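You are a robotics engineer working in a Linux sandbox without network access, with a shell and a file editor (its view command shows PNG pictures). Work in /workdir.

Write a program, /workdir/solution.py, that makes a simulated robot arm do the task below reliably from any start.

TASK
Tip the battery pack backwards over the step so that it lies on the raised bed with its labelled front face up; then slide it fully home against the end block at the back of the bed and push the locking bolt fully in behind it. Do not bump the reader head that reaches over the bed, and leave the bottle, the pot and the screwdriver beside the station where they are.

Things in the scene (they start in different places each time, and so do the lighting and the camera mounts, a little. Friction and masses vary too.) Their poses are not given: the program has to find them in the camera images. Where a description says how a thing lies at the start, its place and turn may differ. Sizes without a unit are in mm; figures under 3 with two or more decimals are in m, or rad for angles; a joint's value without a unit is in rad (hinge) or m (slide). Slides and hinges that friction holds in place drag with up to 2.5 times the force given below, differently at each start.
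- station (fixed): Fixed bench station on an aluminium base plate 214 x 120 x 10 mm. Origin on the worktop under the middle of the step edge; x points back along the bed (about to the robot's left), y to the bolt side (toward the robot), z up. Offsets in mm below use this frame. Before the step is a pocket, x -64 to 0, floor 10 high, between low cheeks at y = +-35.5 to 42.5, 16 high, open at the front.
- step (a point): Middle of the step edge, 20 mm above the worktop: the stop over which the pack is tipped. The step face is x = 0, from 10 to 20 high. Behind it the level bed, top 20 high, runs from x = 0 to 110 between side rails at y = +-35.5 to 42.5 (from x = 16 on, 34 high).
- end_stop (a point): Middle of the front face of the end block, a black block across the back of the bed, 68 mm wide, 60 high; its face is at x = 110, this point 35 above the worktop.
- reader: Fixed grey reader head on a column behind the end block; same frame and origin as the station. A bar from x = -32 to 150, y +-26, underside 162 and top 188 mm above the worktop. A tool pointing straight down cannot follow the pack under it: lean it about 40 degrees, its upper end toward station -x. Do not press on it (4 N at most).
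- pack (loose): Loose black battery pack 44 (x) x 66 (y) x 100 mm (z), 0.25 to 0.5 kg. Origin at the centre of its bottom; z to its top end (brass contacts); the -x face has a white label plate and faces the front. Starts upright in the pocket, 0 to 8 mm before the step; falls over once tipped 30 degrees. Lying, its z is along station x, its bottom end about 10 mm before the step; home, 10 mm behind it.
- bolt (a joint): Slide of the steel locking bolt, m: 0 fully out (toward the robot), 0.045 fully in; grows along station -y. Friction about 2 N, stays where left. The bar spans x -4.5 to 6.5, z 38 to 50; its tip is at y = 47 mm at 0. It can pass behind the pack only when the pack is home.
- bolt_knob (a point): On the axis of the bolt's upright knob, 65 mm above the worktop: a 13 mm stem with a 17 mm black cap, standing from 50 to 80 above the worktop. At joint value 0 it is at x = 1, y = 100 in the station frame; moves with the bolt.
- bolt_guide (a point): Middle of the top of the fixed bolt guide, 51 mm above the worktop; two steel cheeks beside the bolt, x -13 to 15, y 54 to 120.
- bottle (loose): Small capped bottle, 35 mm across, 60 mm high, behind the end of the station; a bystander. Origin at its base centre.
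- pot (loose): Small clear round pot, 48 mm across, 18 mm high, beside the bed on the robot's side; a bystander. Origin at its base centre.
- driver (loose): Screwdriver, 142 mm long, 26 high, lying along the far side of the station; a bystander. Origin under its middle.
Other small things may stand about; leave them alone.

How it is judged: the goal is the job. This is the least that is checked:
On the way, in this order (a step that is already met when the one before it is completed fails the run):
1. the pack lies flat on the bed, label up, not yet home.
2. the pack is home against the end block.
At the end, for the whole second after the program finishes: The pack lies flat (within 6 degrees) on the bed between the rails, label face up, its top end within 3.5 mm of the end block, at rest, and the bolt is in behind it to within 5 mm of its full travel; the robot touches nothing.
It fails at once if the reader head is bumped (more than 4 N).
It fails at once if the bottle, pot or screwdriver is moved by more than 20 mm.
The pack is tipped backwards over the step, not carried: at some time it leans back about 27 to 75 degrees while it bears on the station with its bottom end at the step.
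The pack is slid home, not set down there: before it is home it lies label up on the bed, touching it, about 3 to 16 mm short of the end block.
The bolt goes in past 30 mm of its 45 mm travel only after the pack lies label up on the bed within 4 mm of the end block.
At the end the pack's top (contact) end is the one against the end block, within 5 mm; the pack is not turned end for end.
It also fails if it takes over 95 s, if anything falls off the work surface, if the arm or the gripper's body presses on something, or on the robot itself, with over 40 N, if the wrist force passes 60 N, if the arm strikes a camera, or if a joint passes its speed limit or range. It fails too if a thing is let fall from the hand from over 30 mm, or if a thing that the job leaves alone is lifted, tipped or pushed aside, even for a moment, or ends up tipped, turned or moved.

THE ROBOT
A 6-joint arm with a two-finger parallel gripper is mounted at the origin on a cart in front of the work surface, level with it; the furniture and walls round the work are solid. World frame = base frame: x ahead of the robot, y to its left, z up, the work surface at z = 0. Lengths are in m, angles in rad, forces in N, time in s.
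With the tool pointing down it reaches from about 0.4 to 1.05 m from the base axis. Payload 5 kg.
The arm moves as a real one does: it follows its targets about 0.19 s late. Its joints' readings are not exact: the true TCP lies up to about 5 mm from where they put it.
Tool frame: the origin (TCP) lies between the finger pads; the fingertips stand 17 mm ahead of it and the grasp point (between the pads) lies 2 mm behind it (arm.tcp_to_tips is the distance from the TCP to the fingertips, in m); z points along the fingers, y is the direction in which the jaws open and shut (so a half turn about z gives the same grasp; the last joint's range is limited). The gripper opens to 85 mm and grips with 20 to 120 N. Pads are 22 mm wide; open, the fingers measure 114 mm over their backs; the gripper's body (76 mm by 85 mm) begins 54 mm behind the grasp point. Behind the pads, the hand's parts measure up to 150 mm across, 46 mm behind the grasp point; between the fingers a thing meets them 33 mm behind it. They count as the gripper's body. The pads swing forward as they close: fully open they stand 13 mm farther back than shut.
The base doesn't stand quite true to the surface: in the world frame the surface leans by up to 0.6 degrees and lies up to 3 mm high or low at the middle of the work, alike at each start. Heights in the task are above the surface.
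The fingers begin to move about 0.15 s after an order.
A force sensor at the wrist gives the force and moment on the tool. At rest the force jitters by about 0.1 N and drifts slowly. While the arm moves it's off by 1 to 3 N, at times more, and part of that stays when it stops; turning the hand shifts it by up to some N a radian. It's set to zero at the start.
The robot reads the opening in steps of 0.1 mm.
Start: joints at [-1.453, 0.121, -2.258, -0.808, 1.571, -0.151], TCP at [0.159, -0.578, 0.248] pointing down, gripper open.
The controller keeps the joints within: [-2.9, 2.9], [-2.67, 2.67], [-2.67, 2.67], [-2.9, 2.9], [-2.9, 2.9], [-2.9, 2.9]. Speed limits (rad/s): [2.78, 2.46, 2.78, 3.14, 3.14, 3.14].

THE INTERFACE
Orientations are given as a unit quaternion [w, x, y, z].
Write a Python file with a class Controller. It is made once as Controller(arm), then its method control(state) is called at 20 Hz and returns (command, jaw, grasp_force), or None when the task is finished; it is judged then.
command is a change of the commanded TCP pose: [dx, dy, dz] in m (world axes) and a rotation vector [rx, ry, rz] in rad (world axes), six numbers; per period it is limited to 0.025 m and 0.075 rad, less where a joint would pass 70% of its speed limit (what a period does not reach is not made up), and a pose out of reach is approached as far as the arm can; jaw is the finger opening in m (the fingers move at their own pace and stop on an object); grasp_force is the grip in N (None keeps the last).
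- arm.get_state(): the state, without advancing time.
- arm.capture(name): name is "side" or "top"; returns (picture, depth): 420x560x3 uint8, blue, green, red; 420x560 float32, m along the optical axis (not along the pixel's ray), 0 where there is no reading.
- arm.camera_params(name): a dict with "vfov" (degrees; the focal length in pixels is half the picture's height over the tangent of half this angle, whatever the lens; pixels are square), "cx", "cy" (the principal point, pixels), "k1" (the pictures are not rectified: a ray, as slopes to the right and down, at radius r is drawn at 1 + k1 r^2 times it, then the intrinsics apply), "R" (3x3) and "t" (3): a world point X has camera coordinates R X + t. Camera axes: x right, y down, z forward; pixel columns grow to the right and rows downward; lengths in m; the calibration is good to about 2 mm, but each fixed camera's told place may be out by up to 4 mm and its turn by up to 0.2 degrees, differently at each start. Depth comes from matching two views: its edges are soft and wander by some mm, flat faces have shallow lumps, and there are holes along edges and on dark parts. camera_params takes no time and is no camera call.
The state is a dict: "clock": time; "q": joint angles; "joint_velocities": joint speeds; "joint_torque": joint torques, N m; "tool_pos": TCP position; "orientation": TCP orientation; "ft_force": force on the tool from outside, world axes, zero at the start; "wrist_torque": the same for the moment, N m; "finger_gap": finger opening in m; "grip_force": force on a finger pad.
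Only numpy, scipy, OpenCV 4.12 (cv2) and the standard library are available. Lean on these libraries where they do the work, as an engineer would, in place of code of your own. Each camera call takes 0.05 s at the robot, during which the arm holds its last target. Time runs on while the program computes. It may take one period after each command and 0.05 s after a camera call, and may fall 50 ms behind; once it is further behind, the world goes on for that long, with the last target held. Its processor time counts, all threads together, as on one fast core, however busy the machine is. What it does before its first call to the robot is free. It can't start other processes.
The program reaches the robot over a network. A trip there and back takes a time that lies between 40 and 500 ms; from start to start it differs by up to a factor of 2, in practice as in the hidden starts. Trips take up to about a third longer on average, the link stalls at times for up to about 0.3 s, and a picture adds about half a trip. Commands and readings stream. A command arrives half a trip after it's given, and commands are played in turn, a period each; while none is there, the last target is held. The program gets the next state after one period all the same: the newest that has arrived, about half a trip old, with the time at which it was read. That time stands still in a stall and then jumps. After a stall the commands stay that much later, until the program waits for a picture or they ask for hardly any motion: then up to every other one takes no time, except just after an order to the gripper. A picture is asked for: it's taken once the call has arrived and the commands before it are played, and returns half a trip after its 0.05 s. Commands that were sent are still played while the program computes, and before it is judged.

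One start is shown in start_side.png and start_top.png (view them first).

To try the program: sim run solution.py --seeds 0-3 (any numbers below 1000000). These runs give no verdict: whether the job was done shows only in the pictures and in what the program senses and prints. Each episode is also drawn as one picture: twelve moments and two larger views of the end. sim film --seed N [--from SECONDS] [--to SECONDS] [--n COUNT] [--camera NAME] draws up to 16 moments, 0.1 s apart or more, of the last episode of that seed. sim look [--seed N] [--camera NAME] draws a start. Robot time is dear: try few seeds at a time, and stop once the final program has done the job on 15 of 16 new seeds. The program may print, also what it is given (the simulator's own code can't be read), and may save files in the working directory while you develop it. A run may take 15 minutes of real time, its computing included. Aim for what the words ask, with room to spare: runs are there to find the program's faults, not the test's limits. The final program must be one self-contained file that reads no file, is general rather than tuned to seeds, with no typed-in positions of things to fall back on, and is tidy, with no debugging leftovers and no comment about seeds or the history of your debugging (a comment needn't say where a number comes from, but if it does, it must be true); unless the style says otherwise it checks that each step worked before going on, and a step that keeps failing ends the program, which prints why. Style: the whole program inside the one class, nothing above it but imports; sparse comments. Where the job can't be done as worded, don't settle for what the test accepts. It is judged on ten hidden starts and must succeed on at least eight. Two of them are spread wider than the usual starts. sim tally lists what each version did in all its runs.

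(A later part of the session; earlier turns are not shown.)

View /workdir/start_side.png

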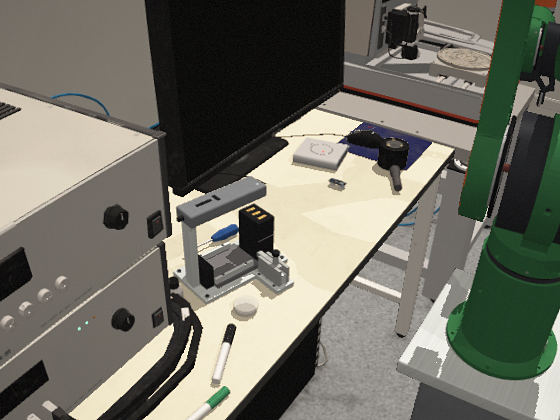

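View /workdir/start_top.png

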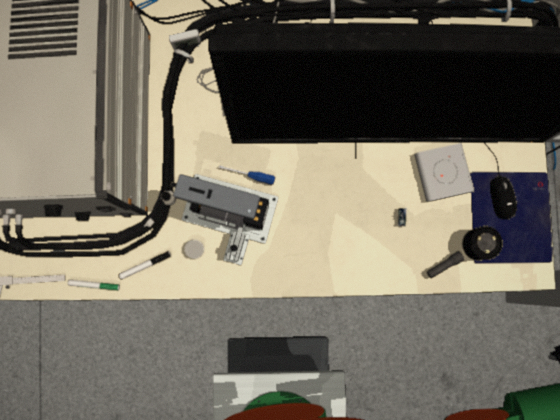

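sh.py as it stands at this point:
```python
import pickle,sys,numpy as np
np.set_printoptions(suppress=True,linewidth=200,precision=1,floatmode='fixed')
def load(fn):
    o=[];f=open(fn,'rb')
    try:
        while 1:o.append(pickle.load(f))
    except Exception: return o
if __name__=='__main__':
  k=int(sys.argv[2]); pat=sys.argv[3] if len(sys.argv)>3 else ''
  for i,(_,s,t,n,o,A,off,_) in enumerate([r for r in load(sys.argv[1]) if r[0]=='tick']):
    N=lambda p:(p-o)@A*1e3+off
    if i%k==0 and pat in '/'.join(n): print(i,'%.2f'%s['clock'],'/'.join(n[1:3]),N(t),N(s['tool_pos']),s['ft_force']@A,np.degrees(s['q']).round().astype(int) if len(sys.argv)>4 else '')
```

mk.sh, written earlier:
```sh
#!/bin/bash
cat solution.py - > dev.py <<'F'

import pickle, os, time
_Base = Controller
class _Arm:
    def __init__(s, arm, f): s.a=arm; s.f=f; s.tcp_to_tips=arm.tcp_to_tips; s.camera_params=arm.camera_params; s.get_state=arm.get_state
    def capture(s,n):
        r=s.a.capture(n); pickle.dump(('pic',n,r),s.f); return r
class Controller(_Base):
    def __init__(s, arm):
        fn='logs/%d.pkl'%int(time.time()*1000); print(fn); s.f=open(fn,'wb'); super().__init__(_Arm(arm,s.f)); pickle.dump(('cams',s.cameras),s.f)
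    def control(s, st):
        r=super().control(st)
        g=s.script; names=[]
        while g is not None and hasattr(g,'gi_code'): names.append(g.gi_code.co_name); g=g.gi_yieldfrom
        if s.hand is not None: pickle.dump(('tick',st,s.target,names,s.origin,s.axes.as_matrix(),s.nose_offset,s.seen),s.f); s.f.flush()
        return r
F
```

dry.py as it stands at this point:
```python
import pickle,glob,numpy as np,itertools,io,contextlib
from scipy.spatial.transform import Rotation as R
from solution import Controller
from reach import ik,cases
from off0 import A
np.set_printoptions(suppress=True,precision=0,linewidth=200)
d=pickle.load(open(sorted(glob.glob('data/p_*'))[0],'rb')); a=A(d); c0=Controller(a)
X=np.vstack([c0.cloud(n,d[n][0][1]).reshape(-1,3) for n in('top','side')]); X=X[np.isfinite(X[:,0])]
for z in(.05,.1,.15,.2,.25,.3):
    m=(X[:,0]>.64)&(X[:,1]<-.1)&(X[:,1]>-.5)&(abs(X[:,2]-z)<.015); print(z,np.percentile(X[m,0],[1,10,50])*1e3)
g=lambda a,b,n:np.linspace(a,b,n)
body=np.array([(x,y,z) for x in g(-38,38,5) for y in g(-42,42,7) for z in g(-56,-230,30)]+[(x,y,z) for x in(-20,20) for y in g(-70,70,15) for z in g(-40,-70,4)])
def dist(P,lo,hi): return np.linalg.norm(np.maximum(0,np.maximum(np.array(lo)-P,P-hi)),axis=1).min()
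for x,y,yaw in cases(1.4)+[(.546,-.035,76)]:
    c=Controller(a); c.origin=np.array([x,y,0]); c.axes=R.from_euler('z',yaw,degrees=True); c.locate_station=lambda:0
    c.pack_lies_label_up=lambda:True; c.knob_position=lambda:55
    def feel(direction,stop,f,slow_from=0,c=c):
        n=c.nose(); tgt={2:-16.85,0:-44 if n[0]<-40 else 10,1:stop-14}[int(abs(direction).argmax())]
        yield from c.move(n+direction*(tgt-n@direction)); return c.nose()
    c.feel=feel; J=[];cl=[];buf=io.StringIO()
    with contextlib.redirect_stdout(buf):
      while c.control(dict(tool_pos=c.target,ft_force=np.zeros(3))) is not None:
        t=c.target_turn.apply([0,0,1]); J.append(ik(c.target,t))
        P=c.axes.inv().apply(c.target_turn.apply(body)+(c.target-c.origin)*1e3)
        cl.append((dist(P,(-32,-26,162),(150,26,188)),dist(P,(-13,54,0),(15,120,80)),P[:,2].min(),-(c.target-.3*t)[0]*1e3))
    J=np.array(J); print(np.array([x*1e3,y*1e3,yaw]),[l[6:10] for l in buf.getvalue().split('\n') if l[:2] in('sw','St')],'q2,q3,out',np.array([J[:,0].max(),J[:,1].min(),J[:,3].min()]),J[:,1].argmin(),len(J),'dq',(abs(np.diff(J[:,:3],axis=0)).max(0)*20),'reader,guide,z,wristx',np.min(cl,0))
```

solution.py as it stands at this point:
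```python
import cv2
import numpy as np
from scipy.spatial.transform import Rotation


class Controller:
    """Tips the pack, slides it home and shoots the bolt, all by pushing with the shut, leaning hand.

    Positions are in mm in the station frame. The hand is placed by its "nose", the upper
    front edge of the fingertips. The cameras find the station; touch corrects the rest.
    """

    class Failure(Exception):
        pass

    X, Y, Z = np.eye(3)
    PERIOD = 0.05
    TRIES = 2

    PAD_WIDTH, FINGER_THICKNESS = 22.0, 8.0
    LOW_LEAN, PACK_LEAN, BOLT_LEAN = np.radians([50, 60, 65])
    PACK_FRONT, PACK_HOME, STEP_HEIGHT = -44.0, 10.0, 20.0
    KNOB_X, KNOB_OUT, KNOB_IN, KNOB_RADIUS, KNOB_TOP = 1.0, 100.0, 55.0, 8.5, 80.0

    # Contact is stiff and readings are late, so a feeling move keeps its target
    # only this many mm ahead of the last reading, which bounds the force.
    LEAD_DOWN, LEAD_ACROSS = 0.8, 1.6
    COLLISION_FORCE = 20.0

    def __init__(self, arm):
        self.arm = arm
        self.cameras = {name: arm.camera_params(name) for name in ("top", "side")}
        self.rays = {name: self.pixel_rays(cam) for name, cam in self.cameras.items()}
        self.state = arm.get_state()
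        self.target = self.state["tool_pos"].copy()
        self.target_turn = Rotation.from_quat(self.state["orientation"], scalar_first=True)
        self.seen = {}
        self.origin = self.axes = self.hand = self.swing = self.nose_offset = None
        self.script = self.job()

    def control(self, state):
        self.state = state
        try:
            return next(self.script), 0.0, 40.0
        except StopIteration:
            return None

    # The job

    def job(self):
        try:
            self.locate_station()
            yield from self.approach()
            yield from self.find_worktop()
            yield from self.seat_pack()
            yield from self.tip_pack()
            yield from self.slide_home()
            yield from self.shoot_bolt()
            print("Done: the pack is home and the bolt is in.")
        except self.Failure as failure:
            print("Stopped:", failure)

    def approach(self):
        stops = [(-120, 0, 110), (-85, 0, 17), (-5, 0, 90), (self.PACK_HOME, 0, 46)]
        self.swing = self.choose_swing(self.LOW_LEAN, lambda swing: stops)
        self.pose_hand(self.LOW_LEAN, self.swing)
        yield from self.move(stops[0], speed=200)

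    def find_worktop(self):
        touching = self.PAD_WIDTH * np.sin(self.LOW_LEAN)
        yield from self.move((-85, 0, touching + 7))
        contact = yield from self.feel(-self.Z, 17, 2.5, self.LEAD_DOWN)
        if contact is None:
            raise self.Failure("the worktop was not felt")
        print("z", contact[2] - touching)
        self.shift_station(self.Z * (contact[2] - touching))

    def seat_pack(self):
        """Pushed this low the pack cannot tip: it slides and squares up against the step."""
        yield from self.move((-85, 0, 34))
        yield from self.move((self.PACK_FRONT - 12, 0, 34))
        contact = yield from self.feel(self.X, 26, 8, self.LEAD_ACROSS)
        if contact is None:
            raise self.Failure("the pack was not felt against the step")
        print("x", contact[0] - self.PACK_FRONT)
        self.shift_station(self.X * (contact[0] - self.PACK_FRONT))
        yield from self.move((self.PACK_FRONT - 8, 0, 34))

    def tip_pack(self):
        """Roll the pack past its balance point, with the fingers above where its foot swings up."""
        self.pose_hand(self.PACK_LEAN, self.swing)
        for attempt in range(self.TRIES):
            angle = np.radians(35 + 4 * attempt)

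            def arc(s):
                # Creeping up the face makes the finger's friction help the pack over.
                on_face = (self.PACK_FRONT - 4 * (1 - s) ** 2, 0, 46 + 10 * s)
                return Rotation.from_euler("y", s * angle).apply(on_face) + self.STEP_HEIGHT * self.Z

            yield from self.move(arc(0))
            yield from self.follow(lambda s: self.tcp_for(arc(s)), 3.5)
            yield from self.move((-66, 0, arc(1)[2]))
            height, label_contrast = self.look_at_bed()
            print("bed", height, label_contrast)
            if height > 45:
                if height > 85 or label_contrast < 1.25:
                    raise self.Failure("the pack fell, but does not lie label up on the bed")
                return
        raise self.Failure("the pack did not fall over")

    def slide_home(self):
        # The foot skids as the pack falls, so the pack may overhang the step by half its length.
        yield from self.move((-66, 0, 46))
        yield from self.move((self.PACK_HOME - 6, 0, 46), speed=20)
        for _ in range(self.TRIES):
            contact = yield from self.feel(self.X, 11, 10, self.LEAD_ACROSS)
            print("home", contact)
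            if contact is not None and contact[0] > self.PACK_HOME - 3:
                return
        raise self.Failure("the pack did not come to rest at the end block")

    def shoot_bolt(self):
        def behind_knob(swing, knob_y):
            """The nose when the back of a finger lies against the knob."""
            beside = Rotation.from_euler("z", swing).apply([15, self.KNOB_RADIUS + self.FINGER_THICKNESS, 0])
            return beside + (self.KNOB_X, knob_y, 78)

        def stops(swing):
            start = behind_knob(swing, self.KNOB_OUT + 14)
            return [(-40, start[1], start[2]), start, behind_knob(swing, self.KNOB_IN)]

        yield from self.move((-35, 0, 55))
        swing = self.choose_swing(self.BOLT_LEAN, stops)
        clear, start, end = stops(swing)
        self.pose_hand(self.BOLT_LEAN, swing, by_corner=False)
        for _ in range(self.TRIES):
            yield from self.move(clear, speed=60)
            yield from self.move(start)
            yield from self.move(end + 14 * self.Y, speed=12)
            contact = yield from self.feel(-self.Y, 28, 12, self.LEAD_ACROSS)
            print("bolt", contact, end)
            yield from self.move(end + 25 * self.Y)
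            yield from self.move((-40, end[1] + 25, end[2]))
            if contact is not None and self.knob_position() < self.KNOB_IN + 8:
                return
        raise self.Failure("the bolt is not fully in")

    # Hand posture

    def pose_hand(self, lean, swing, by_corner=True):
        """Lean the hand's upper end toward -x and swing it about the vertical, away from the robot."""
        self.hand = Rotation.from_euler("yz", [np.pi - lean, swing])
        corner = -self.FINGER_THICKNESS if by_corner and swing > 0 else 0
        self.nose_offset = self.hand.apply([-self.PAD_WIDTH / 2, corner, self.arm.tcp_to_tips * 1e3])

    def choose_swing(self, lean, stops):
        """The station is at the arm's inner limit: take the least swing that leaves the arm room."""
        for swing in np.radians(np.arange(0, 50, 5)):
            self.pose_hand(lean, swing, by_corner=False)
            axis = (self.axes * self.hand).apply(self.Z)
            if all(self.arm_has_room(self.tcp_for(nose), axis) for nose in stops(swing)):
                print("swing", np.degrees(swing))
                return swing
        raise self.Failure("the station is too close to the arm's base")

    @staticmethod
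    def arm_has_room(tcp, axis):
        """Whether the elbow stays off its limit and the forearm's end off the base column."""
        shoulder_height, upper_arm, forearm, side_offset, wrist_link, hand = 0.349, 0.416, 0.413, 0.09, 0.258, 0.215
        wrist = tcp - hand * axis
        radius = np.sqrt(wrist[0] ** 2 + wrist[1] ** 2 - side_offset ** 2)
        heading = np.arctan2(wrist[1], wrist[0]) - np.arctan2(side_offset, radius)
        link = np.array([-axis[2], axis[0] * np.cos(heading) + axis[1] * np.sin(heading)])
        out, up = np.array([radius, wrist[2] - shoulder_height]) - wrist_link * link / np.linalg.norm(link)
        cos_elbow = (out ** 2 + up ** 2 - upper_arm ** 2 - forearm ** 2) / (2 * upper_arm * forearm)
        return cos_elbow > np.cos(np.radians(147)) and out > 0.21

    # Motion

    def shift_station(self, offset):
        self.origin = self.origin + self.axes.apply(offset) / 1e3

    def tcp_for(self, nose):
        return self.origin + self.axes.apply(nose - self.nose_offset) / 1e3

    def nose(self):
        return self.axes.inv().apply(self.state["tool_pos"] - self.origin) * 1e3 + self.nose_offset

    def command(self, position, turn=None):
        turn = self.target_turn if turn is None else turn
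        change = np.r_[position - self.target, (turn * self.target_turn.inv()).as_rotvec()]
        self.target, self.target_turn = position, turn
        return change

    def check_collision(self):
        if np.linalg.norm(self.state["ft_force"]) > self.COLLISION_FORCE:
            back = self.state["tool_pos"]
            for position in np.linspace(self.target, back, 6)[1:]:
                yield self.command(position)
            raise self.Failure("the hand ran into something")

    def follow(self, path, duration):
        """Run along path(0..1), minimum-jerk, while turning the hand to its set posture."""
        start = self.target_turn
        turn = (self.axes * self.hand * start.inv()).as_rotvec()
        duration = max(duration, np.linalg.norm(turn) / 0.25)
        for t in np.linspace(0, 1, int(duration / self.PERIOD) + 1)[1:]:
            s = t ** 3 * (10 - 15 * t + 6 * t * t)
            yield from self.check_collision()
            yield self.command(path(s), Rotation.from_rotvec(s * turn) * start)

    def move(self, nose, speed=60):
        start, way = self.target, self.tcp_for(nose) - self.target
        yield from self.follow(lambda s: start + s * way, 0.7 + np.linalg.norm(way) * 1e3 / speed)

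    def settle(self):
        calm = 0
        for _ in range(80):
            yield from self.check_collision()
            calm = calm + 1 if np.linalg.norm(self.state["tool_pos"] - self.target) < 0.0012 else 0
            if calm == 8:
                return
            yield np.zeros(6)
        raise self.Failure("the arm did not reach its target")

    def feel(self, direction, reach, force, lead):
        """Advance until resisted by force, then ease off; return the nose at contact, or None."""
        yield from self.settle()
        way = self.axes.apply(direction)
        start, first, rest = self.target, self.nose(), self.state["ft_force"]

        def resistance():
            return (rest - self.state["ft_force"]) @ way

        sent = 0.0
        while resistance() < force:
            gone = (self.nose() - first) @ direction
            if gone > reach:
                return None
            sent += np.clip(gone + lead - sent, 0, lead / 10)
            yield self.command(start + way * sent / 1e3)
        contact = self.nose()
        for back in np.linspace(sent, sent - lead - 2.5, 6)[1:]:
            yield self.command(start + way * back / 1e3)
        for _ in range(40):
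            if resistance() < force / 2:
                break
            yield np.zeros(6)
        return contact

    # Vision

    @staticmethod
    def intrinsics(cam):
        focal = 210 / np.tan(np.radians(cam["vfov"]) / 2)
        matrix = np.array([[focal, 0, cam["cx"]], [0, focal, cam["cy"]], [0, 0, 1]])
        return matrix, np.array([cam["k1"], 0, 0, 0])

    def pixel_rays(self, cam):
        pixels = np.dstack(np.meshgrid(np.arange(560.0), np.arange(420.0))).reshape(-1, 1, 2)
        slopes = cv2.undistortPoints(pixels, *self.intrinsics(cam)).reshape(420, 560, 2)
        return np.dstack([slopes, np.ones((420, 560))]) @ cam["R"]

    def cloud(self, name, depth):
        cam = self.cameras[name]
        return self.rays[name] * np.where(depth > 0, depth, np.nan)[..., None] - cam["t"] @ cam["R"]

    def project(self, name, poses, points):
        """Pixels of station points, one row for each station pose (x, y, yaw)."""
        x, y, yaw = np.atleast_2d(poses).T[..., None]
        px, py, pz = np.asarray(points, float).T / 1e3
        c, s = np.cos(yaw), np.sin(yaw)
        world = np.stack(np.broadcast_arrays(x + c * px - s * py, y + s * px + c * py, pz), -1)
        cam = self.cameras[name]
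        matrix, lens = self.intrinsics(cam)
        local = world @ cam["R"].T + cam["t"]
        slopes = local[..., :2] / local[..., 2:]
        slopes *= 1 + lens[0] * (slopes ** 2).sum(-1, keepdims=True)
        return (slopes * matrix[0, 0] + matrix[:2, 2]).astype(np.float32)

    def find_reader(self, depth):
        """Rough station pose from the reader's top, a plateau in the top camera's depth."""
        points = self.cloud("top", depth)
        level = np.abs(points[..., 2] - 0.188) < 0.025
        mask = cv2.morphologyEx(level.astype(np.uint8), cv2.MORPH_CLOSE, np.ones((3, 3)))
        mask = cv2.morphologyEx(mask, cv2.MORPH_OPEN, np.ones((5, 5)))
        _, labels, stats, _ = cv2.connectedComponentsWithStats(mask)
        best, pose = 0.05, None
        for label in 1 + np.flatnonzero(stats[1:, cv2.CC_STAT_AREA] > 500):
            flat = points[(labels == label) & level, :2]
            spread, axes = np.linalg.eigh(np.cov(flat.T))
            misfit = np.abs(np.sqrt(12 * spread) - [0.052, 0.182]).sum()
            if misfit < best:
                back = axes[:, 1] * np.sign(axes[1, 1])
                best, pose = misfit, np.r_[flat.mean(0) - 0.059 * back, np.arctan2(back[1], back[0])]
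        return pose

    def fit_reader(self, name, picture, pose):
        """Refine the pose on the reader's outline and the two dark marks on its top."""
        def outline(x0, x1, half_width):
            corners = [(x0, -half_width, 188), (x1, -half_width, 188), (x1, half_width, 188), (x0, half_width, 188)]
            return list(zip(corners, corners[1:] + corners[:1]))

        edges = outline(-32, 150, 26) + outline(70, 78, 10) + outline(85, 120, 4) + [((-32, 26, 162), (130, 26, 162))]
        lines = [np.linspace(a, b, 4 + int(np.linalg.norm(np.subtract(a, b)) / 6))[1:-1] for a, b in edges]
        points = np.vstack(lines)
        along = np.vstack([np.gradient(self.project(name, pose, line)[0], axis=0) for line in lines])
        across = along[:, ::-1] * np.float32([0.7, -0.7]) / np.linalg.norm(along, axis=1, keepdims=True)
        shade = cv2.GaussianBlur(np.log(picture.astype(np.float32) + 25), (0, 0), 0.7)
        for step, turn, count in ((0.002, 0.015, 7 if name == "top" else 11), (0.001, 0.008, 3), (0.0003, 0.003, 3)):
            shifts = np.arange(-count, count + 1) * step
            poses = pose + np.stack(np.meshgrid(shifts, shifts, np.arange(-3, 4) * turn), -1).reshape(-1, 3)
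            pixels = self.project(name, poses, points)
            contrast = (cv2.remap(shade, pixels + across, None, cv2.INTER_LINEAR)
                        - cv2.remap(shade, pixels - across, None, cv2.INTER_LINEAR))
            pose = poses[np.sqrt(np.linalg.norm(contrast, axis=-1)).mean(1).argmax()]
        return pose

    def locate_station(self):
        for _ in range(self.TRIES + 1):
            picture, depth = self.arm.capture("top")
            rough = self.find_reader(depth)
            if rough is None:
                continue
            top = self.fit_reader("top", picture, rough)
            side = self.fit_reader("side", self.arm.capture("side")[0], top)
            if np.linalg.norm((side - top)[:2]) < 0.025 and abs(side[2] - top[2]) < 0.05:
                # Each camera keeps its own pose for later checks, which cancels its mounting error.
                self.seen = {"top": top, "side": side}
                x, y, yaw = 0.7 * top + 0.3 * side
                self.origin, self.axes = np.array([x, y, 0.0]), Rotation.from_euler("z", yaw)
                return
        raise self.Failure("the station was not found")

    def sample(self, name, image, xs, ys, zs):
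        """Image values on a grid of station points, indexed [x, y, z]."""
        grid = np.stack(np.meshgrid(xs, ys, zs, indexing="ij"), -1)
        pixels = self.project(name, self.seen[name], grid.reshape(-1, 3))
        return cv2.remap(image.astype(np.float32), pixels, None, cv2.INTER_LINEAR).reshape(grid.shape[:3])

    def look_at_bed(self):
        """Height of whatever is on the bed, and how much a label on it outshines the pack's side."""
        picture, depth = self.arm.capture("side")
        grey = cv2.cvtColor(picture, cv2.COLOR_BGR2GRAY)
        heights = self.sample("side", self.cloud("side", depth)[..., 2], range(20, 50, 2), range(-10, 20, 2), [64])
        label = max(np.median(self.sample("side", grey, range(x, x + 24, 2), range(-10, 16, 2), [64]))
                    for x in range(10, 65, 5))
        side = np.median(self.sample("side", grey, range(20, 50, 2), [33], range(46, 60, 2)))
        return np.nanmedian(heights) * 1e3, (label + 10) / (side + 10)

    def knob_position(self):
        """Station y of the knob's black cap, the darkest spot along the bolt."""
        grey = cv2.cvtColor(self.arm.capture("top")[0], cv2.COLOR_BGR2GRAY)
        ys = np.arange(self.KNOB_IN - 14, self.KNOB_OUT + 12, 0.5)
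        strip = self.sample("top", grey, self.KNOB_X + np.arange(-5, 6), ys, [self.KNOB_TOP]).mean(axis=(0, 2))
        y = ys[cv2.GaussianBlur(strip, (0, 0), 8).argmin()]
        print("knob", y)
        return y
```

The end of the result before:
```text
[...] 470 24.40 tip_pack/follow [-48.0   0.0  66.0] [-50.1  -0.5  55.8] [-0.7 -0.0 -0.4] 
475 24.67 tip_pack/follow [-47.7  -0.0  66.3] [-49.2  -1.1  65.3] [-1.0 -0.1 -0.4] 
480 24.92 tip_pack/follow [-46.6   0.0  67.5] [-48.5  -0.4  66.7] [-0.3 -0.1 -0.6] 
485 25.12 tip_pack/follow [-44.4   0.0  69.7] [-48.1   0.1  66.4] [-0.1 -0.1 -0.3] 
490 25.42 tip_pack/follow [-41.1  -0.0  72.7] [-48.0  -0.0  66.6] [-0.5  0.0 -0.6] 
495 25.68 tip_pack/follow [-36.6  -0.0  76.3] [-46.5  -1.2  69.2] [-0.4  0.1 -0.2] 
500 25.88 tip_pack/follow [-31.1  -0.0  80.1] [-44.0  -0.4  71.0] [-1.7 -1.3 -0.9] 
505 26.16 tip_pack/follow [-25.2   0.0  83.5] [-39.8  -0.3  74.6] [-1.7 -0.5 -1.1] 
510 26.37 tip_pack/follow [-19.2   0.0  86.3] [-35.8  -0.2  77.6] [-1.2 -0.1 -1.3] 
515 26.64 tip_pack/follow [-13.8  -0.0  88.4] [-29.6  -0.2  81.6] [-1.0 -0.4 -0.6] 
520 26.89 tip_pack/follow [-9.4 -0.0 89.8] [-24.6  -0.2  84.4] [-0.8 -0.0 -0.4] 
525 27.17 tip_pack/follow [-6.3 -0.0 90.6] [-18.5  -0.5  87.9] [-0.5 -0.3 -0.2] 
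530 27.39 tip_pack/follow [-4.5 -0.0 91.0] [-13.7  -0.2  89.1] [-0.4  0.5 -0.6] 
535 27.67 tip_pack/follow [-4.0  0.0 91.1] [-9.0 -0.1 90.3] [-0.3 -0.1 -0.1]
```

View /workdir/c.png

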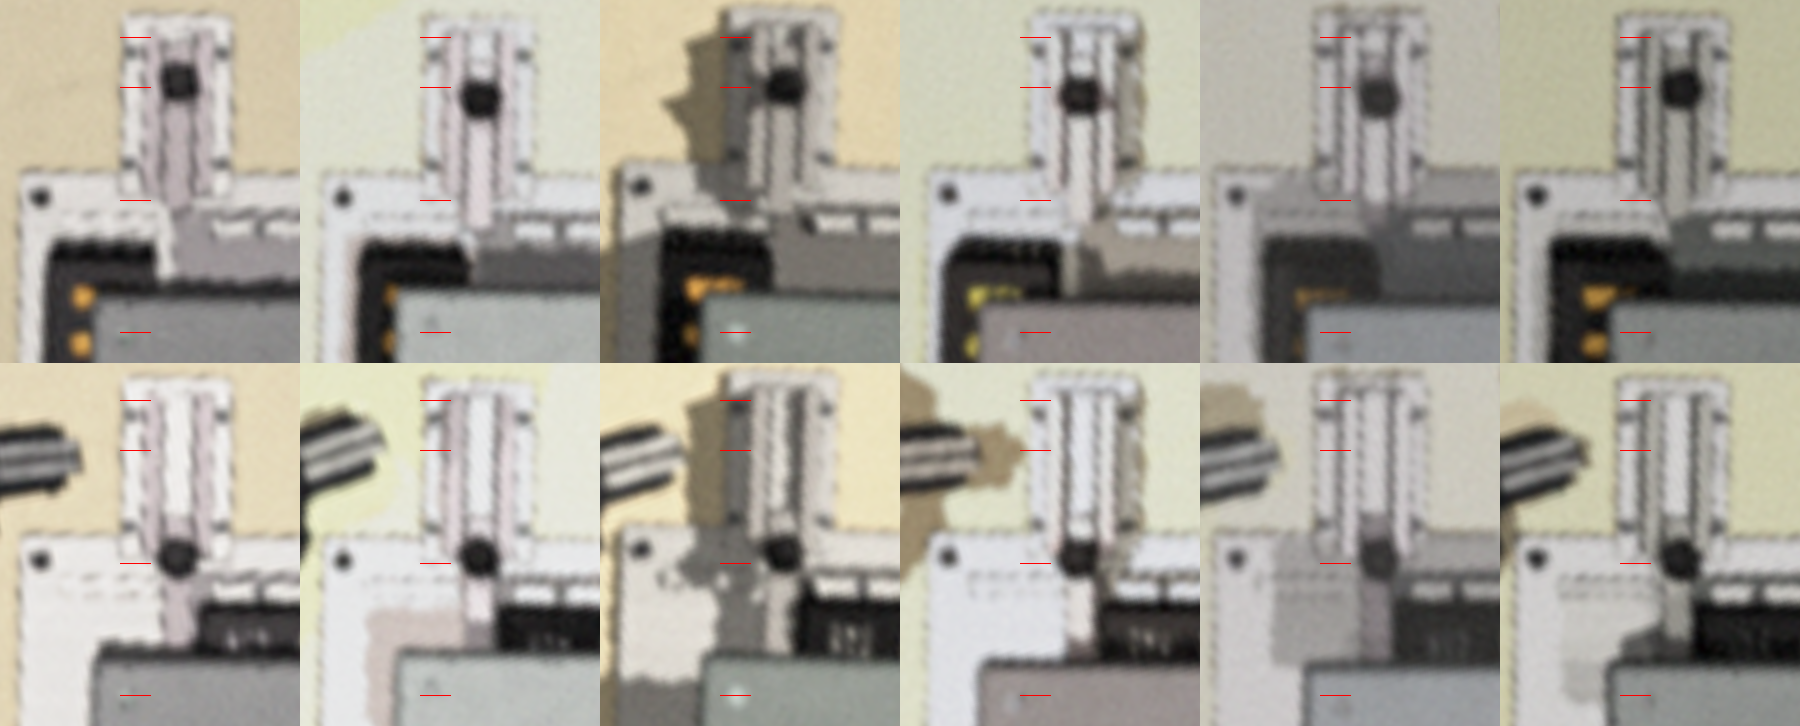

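```bash
cd /workdir; python3 - <<'E'
s=open('solution.py').read()
def rep(a,b):
    global s
    assert s.count(a)==1,a
    s=s.replace(a,b)
def blk(a,b,t):
    global s
    i=s.index(a); j=s.index(b) if b else len(s); s=s[:i]+t+s[j:]
import re
s=re.sub(r'\n +print\("(z|x|bed|home|bolt|swing|knob)".*','',s)
rep("    PERIOD = 0.05\n","    PERIOD, TIME_LIMIT = 0.05, 95.0\n")
rep("PAD_WIDTH, FINGER_THICKNESS = 22.0, 8.0","PAD_WIDTH, TIP_THICKNESS, FINGER_THICKNESS = 22.0, 7.0, 12.5")
rep("corner = -self.FINGER_THICKNESS","corner = -self.TIP_THICKNESS")
rep('''        self.seen = {}
''','''        self.seen = self.bare_bed = None
''')
rep('''            print("Done: the pack is home and the bolt is in.")
''','''            print("Done.")
''')
rep('''            height, label_contrast = self.look_at_bed()
            if height > 45:
                if height > 85 or label_contrast < 1.25:
                    raise self.Failure("the pack fell, but does not lie label up on the bed")
                return
''','''            picture, depth = self.arm.capture("side")
            rise = self.height_over_bed(depth) - self.bare_bed
            if rise > 25:
                if rise > 70 or not self.label_is_up(picture):
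                    raise self.Failure("the pack fell, but does not lie label up on the bed")
                print(f"The pack lies label up, {rise:.0f} mm high.")
                return
''')
rep('''        for _ in range(self.TRIES):
            contact = yield from self.feel(self.X, 11, 10, self.LEAD_ACROSS)
            if contact is not None and contact[0] > self.PACK_HOME - 3:
                return
        raise self.Failure("the pack did not come to rest at the end block")
''','''        for attempt in range(self.TRIES):
            contact = yield from self.feel(self.X, 11, 10 + 5 * attempt, self.LEAD_ACROSS)
            if contact is None:
                raise self.Failure("the end block was not felt")
            if contact[0] > self.PACK_HOME - 2.5:
                print(f"The pack is home, its foot {contact[0]:.1f} mm behind the step.")
                return
        raise self.Failure("the pack sticks short of the end block")
''')
rep("self.KNOB_OUT + 14)","self.KNOB_OUT + 12)")
rep("end + 14 * self.Y","end + 12 * self.Y")
rep("self.feel(-self.Y, 28, 12,","self.feel(-self.Y, 26, 12,")
rep('''            if contact is not None and self.knob_position() < self.KNOB_IN + 8:
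                return
''','''            knob = self.knob_position()
            if contact is not None and knob < self.KNOB_IN + 8:
                print(f"The bolt is against its stop, its knob seen at y = {knob:.1f} mm.")
                return
            if self.state["clock"] > self.TIME_LIMIT - 28:
                break
''')
rep('''            side = self.fit_reader("side", self.arm.capture("side")[0], top)
''','''            picture, depth = self.arm.capture("side")
            side = self.fit_reader("side", picture, top)
''')
rep('''                x, y, yaw = 0.7''','''                self.bare_bed = self.height_over_bed(depth)
                x, y, yaw = 0.7''')
rep("< 0.025 and abs(side[2] - top[2]) < 0.05","< 0.03 and abs(side[2] - top[2]) < 0.07")
blk("    def look_at_bed","    def knob_position",'''    def height_over_bed(self, depth):
        heights = self.cloud("side", depth)[..., 2] * 1e3
        return np.nanmedian(self.sample("side", heights, range(20, 50, 2), range(-10, 20, 2), [self.LYING_TOP]))

    def label_is_up(self, picture):
        """Whether some stretch of the lying pack's top outshines its black side."""
        grey = cv2.cvtColor(picture, cv2.COLOR_BGR2GRAY)
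        label = max(np.median(self.sample("side", grey, range(x, x + 24, 2), range(-10, 16, 2), [self.LYING_TOP]))
                    for x in range(10, 65, 5))
        side = np.median(self.sample("side", grey, range(20, 50, 2), [33], range(46, 60, 2)))
        return label > 1.2 * side + 3

''')
rep("PACK_FRONT, PACK_HOME, STEP_HEIGHT = -44.0, 10.0, 20.0","PACK_FRONT, PACK_HOME, STEP_HEIGHT, LYING_TOP = -44.0, 10.0, 20.0, 64.0")
rep('''        y = ys[cv2.GaussianBlur(strip, (0, 0), 8).argmin()]
        return y
''','''        return ys[cv2.GaussianBlur(strip, (0, 0), 8).argmin()]
''')
rep("# The foot skids as the pack falls, so the pack may overhang the step by half its length.","# The foot skids as the pack falls, so start behind the longest overhang it can have.")
rep("only this many mm ahead of the last reading, which bounds the force.","only this many mm ahead of the last reading, which bounds the force.")
open('solution.py','w').write(s)
E
sed -i 's/c.pack_lies_label_up=lambda:True;/c.bare_bed=0; c.height_over_bed=lambda d:45; c.label_is_up=lambda p:True;/; s/dict(tool_pos=c.target,/dict(clock=0,tool_pos=c.target,/; s/stop-14}/-(n[1]-12)}/' dry.py; python3 dry.py | tail -19
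mv logs/* old/; ./mk.sh; cp dev.py swing.py; cat >> swing.py <<'E'
    def choose_swing(s, lean, stops):
        return np.radians(25 if lean<1 else 45)
E
sim run swing.py --seeds 4,7 | grep -v drawn
```

```text
[ 496. -130.   59.] [] q2,q3,out [  37. -146.  243.] 600 758 dq [17.  6. 35.] reader,guide,z,wristx [  24.   21.   26. -357.]
[ 496. -130.   76.] [] q2,q3,out [  33. -142.  271.] 590 750 dq [10. 10. 34.] reader,guide,z,wristx [  24.   22.   26. -430.]
[ 496. -130.   93.] [] q2,q3,out [  36. -129.  335.] 0 741 dq [16. 13. 31.] reader,guide,z,wristx [  24.   22.   26. -514.]
[496. -35.  59.] [] q2,q3,out [  32. -145.  247.] 584 741 dq [17.  7. 38.] reader,guide,z,wristx [  20.   10.   26. -424.]
[496. -35.  76.] [] q2,q3,out [  33. -146.  244.] 588 748 dq [14.  8. 36.] reader,guide,z,wristx [  24.   22.   26. -430.]
[496. -35.  93.] [] q2,q3,out [  33. -138.  296.] 580 742 dq [15. 11. 33.] reader,guide,z,wristx [  24.   22.   26. -514.]
[496.  60.  59.] [] q2,q3,out [  33. -146.  236.] 98 731 dq [20.  8. 39.] reader,guide,z,wristx [  16.    4.   26. -472.]
[496.  60.  76.] [] q2,q3,out [  32. -144.  256.] 578 737 dq [16.  8. 37.] reader,guide,z,wristx [  21.   13.   26. -475.]
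[496.  60.  93.] [] q2,q3,out [  32. -144.  256.] 585 745 dq [15.  9. 35.] reader,guide,z,wristx [  24.   22.   26. -514.]
[ 596. -130.   59.] [] q2,q3,out [  47. -146.  236.] 602 762 dq [15.  8. 25.] reader,guide,z,wristx [  24.   22.   26. -458.]
[ 596. -130.   76.] [] q2,q3,out [  40. -133.  329.] 590 750 dq [14.  9. 31.] reader,guide,z,wristx [  24.   22.   26. -531.]
[ 596. -130.   93.] [] q2,q3,out [  43. -129.  335.] 0 740 dq [20. 20. 31.] reader,guide,z,wristx [  24.   22.   26. -614.]
[596. -35.  59.] [] q2,q3,out [  59. -143.  261.] 597 755 dq [21.  6. 41.] reader,guide,z,wristx [  24.   17.   26. -477.]
[596. -35.  76.] [] q2,q3,out [  40. -144.  254.] 589 749 dq [15.  9. 30.] reader,guide,z,wristx [  24.   22.   26. -531.]
[596. -35.  93.] [] q2,q3,out [  40. -130.  329.] 17 745 dq [18. 14. 32.] reader,guide,z,wristx [  24.   22.   26. -614.]
[596.  60.  59.] [] q2,q3,out [  65. -147.  230.] 71 749 dq [25.  8. 43.] reader,guide,z,wristx [  22.   13.   26. -501.]
[596.  60.  76.] [] q2,q3,out [  48. -144.  252.] 588 747 dq [18.  6. 25.] reader,guide,z,wristx [  24.   22.   26. -531.]
[596.  60.  93.] [] q2,q3,out [  39. -136.  312.] 591 752 dq [18. 10. 31.] reader,guide,z,wristx [  24.   22.   26. -614.]
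[546. -35.  76.] [] q2,q3,out [  36. -145.  251.] 589 750 dq [13.  6. 33.] reader,guide,z,wristx [  24.   22.   26. -481.]
seed 4: ran (62.0 s, 0.05 s of it while the program computed)
  peaks (forces smoothed over 0.04 s; joint_speed as a share of its limit): {'wrist_N': 30.11, 'joint_speed': 0.17}
  printed:
    logs/1799215444998.pkl
    The pack lies label up, 53 mm high.
    The pack is home, its foot 9.7 mm behind the step.
    The bolt is against its stop, its knob seen at y = 57.5 mm.
    Done.
seed 7: ran (58.93 s, 0.07 s of it while the program computed)
  peaks (forces smoothed over 0.04 s; joint_speed as a share of its limit): {'wrist_N': 28.49, 'joint_speed': 0.17}
  printed:
    logs/1799215444991.pkl
    The pack lies label up, 51 mm high.
    The pack is home, its foot 10.3 mm behind the step.
    The bolt is against its stop, its knob seen at y = 57.5 mm.
    Done.
2 run
```

```bash
cd /workdir; python3 sh.py logs/1799215444998.pkl 14 "" | awk '$2>20'; ls -t pics | head -3; cat solution.py | sed -n 1,150p
```

```bash
cd /workdir; cp $(ls -t pics/film_*_4.png | head -1) c.png
```

View /workdir/c.png

```text
392 20.66 seat_pack/feel [-43.0   0.0  34.0] [-45.0  -0.1  34.5] [-1.2  0.1 -0.1] 
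406 21.39 seat_pack/feel [-41.0   0.0  34.0] [-43.0  -0.2  34.5] [-2.1 -0.1 -0.0] 
420 22.09 seat_pack/feel [-44.1   0.0  34.0] [-41.7  -0.5  34.5] [-13.5  -1.3   1.7] 
434 22.79 seat_pack/move [-46.8   0.0  34.0] [-45.1   1.1  33.7] [ 0.1 -0.2 -0.3] 
448 23.49 tip_pack/move [-51.8   0.1  38.0] [-48.6  -0.0  37.9] [ 0.2  0.0 -0.4] 
462 24.20 tip_pack/move [-48.4   0.0  62.7] [-51.5   0.9  40.4] [ 0.2 -0.1 -0.8] 
476 24.89 tip_pack/follow [-47.5  -0.0  66.5] [-49.1  -1.4  65.7] [-0.1  0.1 -0.4] 
490 25.60 tip_pack/follow [-41.1   0.0  72.7] [-47.8  -0.3  67.3] [-0.0  0.1 -0.4] 
504 26.26 tip_pack/follow [-26.4   0.0  82.8] [-40.6  -0.4  74.0] [-2.1 -1.4 -0.6] 
518 26.97 tip_pack/follow [-11.0  -0.0  89.3] [-25.4   0.0  83.9] [-0.3  0.0 -0.7] 
532 27.63 tip_pack/follow [-4.2  0.0 91.1] [-11.1  -0.1  89.8] [-0.3  0.2 -0.3] 
546 28.32 tip_pack/move [-9.4 -0.0 91.1] [-4.5 -0.1 91.5] [-0.4 -0.2 -0.7] 
560 29.04 tip_pack/move [-51.1  -0.0  91.1] [-11.6   0.8  91.2] [ 0.3  0.2 -0.1] 
574 30.38 slide_home/move [-66.0  -0.0  91.0] [-66.0  -0.0  91.5] [ 0.4  0.2 -0.7] 
588 31.08 slide_home/move [-66.0  -0.0  64.2] [-66.4  -0.7  89.8] [ 0.3 -0.1 -0.8] 
602 31.77 slide_home/move [-66.0  -0.0  46.0] [-66.2   0.2  61.1] [ 0.1  0.2 -0.2] 
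616 32.45 slide_home/move [-62.9  -0.0  46.0] [-66.3  -0.4  47.0] [ 0.0  0.0 -0.6] 
630 33.13 slide_home/move [-49.6   0.0  46.0] [-62.8  -0.1  46.4] [ 0.1 -0.3 -0.7] 
644 33.83 slide_home/move [-28.6   0.0  46.0] [-49.2  -0.1  46.4] [ 0.3 -0.0 -0.5] 
658 34.57 slide_home/move [-8.7  0.0 46.0] [-30.1  -0.4  46.5] [-0.3  0.1 -0.2] 
672 35.23 slide_home/move [ 2.3  0.0 46.0] [-10.9  -0.1  46.5] [-1.4 -0.3 -0.4] 
686 35.98 slide_home/feel [ 4.0  0.0 46.0] [ 1.7 -0.2 46.5] [-1.7 -0.0 -0.6] 
700 36.60 slide_home/feel [ 4.5  0.0 46.0] [ 3.7 -0.2 46.5] [-1.3  0.0 -0.5] 
714 37.27 slide_home/feel [ 6.2  0.0 46.0] [ 4.2 -0.2 46.5] [-1.4  0.1 -0.7] 
728 38.08 slide_home/feel [ 7.9 -0.0 46.0] [ 6.0 -0.2 46.5] [-1.5 -0.0 -0.8] 
742 38.78 slide_home/feel [ 9.8  0.0 46.0] [ 7.9 -0.2 46.5] [-1.2 -0.2 -0.9] 
756 39.47 slide_home/feel [11.3 -0.0 46.0] [ 9.4 -0.4 46.5] [-8.0 -1.2 -1.0] 
770 40.16 slide_home/feel [ 7.4  0.0 46.0] [10.1 -0.9 46.6] [-17.6  -4.3  -1.8] 
784 40.87 shoot_bolt/move [-3.0  0.0 48.2] [ 7.4  0.2 46.3] [-0.1 -0.3 -0.3] 
798 41.58 shoot_bolt/move [-34.0   0.0  54.8] [-10.1  -0.3  50.2] [ 0.1  0.4 -0.6] 
812 42.28 shoot_bolt/move [-42.0  17.3  57.7] [-41.9  11.8  57.1] [-0.0 -0.4 -0.2] 
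826 42.98 shoot_bolt/move [-41.3  58.1  64.6] [-42.7  22.3  59.3] [-0.1 -0.2 -1.4] 
840 43.62 shoot_bolt/move [-40.4 113.3  73.9] [-41.6  60.8  65.6] [-0.1 -0.1 -0.3] 
854 44.34 shoot_bolt/move [-40.0 137.0  77.9] [-40.6 115.3  74.7] [-0.3  0.1 -0.6] 
868 45.05 shoot_bolt/move [-29.3 137.5  78.0] [-40.3 136.8  78.4] [-0.0 -0.1 -0.4] 
882 45.78 shoot_bolt/move [ -3.4 137.5  78.0] [-23.0 137.4  78.5] [-0.8 -0.2 -0.1] 
896 46.48 shoot_bolt/move [ -3.2 136.5  78.0] [ -3.8 137.2  78.6] [-0.4 -0.1 -0.4] 
910 47.13 shoot_bolt/move [ -3.2 130.4  78.0] [ -3.5 136.7  78.3] [-0.7 -0.4 -0.4] 
924 47.88 shoot_bolt/move [ -3.2 118.8  78.0] [ -3.5 129.8  78.5] [ 0.2 -0.4 -0.5] 
938 48.50 shoot_bolt/move [ -3.2 105.7  78.0] [ -3.5 119.4  78.5] [-0.2 -0.8 -0.4] 
952 49.27 shoot_bolt/move [-3.2 96.1 78.0] [ -3.6 105.1  78.5] [-2.0  3.4 -1.1] 
966 49.95 shoot_bolt/move [-3.2 92.6 78.0] [-3.6 96.0 78.5] [-4.2  3.2 -2.5] 
980 50.66 shoot_bolt/feel [-3.2 92.5 78.0] [-3.6 92.4 78.4] [-4.5  2.9 -2.8] 
994 51.35 shoot_bolt/feel [-3.2 90.7 78.0] [-3.6 92.2 78.5] [-4.4  2.9 -3.4] 
1008 52.08 shoot_bolt/feel [-3.2 88.7 78.0] [-3.6 90.2 78.5] [-4.6  2.7 -2.9] 
1022 52.75 shoot_bolt/feel [-3.2 86.9 78.0] [-3.7 88.4 78.5] [-5.0  3.0 -2.9] 
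1036 53.48 shoot_bolt/feel [-3.2 85.2 78.0] [-3.7 86.5 78.4] [-5.2  2.8 -3.0] 
1050 54.14 shoot_bolt/feel [-3.2 83.3 78.0] [-3.7 84.8 78.4] [-5.4  3.1 -3.1] 
1064 54.88 shoot_bolt/feel [-3.2 81.5 78.0] [-3.7 82.8 78.4] [-5.3  3.4 -3.3] 
1078 55.58 shoot_bolt/feel [-3.2 79.6 78.0] [-3.7 81.1 78.4] [-5.3  3.4 -3.1] 
1092 56.27 shoot_bolt/feel [-3.2 77.8 78.0] [-3.7 79.3 78.4] [-5.6  3.0 -3.4] 
1106 56.98 shoot_bolt/feel [-3.2 77.4 78.0] [-3.6 78.9 78.2] [-8.4 14.6  5.0] 
1120 57.67 shoot_bolt/move [-3.2 81.5 78.0] [-3.5 79.2 78.2] [-10.9   4.7   4.2] 
1134 58.35 shoot_bolt/move [ -3.2 102.0  78.0] [-3.2 81.7 78.5] [-0.1 -0.7 -0.4] 
1148 59.02 shoot_bolt/move [ -9.6 105.5  78.0] [ -3.5 102.5  78.7] [-0.2 -0.0 -0.3] 
1162 59.76 shoot_bolt/move [-39.0 105.5  78.0] [-13.6 106.6  78.0] [ 0.4 -0.3 -0.7] 
film_25_7.png
film_25_4.png
film_23_7.png
import cv2
import numpy as np
from scipy.spatial.transform import Rotation


class Controller:
    """Tips the pack, slides it home and shoots the bolt, all by pushing with the shut, leaning hand.

    Positions are in mm in the station frame. The hand is placed by its "nose", the upper
    front edge of the fingertips. The cameras find the station; touch corrects the rest.
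    """

    class Failure(Exception):
        pass

    X, Y, Z = np.eye(3)
    PERIOD, TIME_LIMIT = 0.05, 95.0
    TRIES = 2

    PAD_WIDTH, TIP_THICKNESS, FINGER_THICKNESS = 22.0, 7.0, 12.5
    LOW_LEAN, PACK_LEAN, BOLT_LEAN = np.radians([50, 60, 65])
    PACK_FRONT, PACK_HOME, STEP_HEIGHT, LYING_TOP = -44.0, 10.0, 20.0, 64.0
    KNOB_X, KNOB_OUT, KNOB_IN, KNOB_RADIUS, KNOB_TOP = 1.0, 100.0, 55.0, 8.5, 80.0

    # Contact is stiff and readings are late, so a feeling move keeps its target
    # only this many mm ahead of the last reading, which bounds the force.
    LEAD_DOWN, LEAD_ACROSS = 0.8, 1.6
    COLLISION_FORCE = 20.0

    def __init__(self, arm):
        self.arm = arm
        self.cameras = {name: arm.camera_params(name) for name in ("top", "side")}
        self.rays = {name: self.pixel_rays(cam) for name, cam in self.cameras.items()}
        self.state = arm.get_state()
        self.target = self.state["tool_pos"].copy()
        self.target_turn = Rotation.from_quat(self.state["orientation"], scalar_first=True)
        self.seen = self.bare_bed = None
        self.origin = self.axes = self.hand = self.swing = self.nose_offset = None
        self.script = self.job()

    def control(self, state):
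        self.state = state
        try:
            return next(self.script), 0.0, 40.0
        except StopIteration:
            return None

    # The job

    def job(self):
        try:
            self.locate_station()
            yield from self.approach()
            yield from self.find_worktop()
            yield from self.seat_pack()
            yield from self.tip_pack()
            yield from self.slide_home()
            yield from self.shoot_bolt()
            print("Done.")
        except self.Failure as failure:
            print("Stopped:", failure)

    def approach(self):
        stops = [(-120, 0, 110), (-85, 0, 17), (-5, 0, 90), (self.PACK_HOME, 0, 46)]
        self.swing = self.choose_swing(self.LOW_LEAN, lambda swing: stops)
        self.pose_hand(self.LOW_LEAN, self.swing)
        yield from self.move(stops[0], speed=200)

    def find_worktop(self):
        touching = self.PAD_WIDTH * np.sin(self.LOW_LEAN)
        yield from self.move((-85, 0, touching + 7))
        contact = yield from self.feel(-self.Z, 17, 2.5, self.LEAD_DOWN)
        if contact is None:
            raise self.Failure("the worktop was not felt")
        self.shift_station(self.Z * (contact[2] - touching))

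    def seat_pack(self):
        """Pushed this low the pack cannot tip: it slides and squares up against the step."""
        yield from self.move((-85, 0, 34))
        yield from self.move((self.PACK_FRONT - 12, 0, 34))
        contact = yield from self.feel(self.X, 26, 8, self.LEAD_ACROSS)
        if contact is None:
            raise self.Failure("the pack was not felt against the step")
        self.shift_station(self.X * (contact[0] - self.PACK_FRONT))
        yield from self.move((self.PACK_FRONT - 8, 0, 34))

    def tip_pack(self):
        """Roll the pack past its balance point, with the fingers above where its foot swings up."""
        self.pose_hand(self.PACK_LEAN, self.swing)
        for attempt in range(self.TRIES):
            angle = np.radians(35 + 4 * attempt)

            def arc(s):
                # Creeping up the face makes the finger's friction help the pack over.
                on_face = (self.PACK_FRONT - 4 * (1 - s) ** 2, 0, 46 + 10 * s)
                return Rotation.from_euler("y", s * angle).apply(on_face) + self.STEP_HEIGHT * self.Z

            yield from self.move(arc(0))
            yield from self.follow(lambda s: self.tcp_for(arc(s)), 3.5)
            yield from self.move((-66, 0, arc(1)[2]))
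            picture, depth = self.arm.capture("side")
            rise = self.height_over_bed(depth) - self.bare_bed
            if rise > 25:
                if rise > 70 or not self.label_is_up(picture):
                    raise self.Failure("the pack fell, but does not lie label up on the bed")
                print(f"The pack lies label up, {rise:.0f} mm high.")
                return
        raise self.Failure("the pack did not fall over")

    def slide_home(self):
        # The foot skids as the pack falls, so start behind the longest overhang it can have.
        yield from self.move((-66, 0, 46))
        yield from self.move((self.PACK_HOME - 6, 0, 46), speed=20)
        for attempt in range(self.TRIES):
            contact = yield from self.feel(self.X, 11, 10 + 5 * attempt, self.LEAD_ACROSS)
            if contact is None:
                raise self.Failure("the end block was not felt")
            if contact[0] > self.PACK_HOME - 2.5:
                print(f"The pack is home, its foot {contact[0]:.1f} mm behind the step.")
                return
        raise self.Failure("the pack sticks short of the end block")

    def shoot_bolt(self):
        def behind_knob(swing, knob_y):
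            """The nose when the back of a finger lies against the knob."""
            beside = Rotation.from_euler("z", swing).apply([15, self.KNOB_RADIUS + self.FINGER_THICKNESS, 0])
            return beside + (self.KNOB_X, knob_y, 78)

        def stops(swing):
            start = behind_knob(swing, self.KNOB_OUT + 12)
            return [(-40, start[1], start[2]), start, behind_knob(swing, self.KNOB_IN)]

        yield from self.move((-35, 0, 55))
        swing = self.choose_swing(self.BOLT_LEAN, stops)
        clear, start, end = stops(swing)
        self.pose_hand(self.BOLT_LEAN, swing, by_corner=False)
        for _ in range(self.TRIES):
            yield from self.move(clear, speed=60)
            yield from self.move(start)
            yield from self.move(end + 12 * self.Y, speed=12)
            contact = yield from self.feel(-self.Y, 26, 12, self.LEAD_ACROSS)
            yield from self.move(end + 25 * self.Y)
            yield from self.move((-40, end[1] + 25, end[2]))
            knob = self.knob_position()
            if contact is not None and knob < self.KNOB_IN + 8:
                print(f"The bolt is against its stop, its knob seen at y = {knob:.1f} mm.")
                return
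            if self.state["clock"] > self.TIME_LIMIT - 28:
                break
        raise self.Failure("the bolt is not fully in")
```

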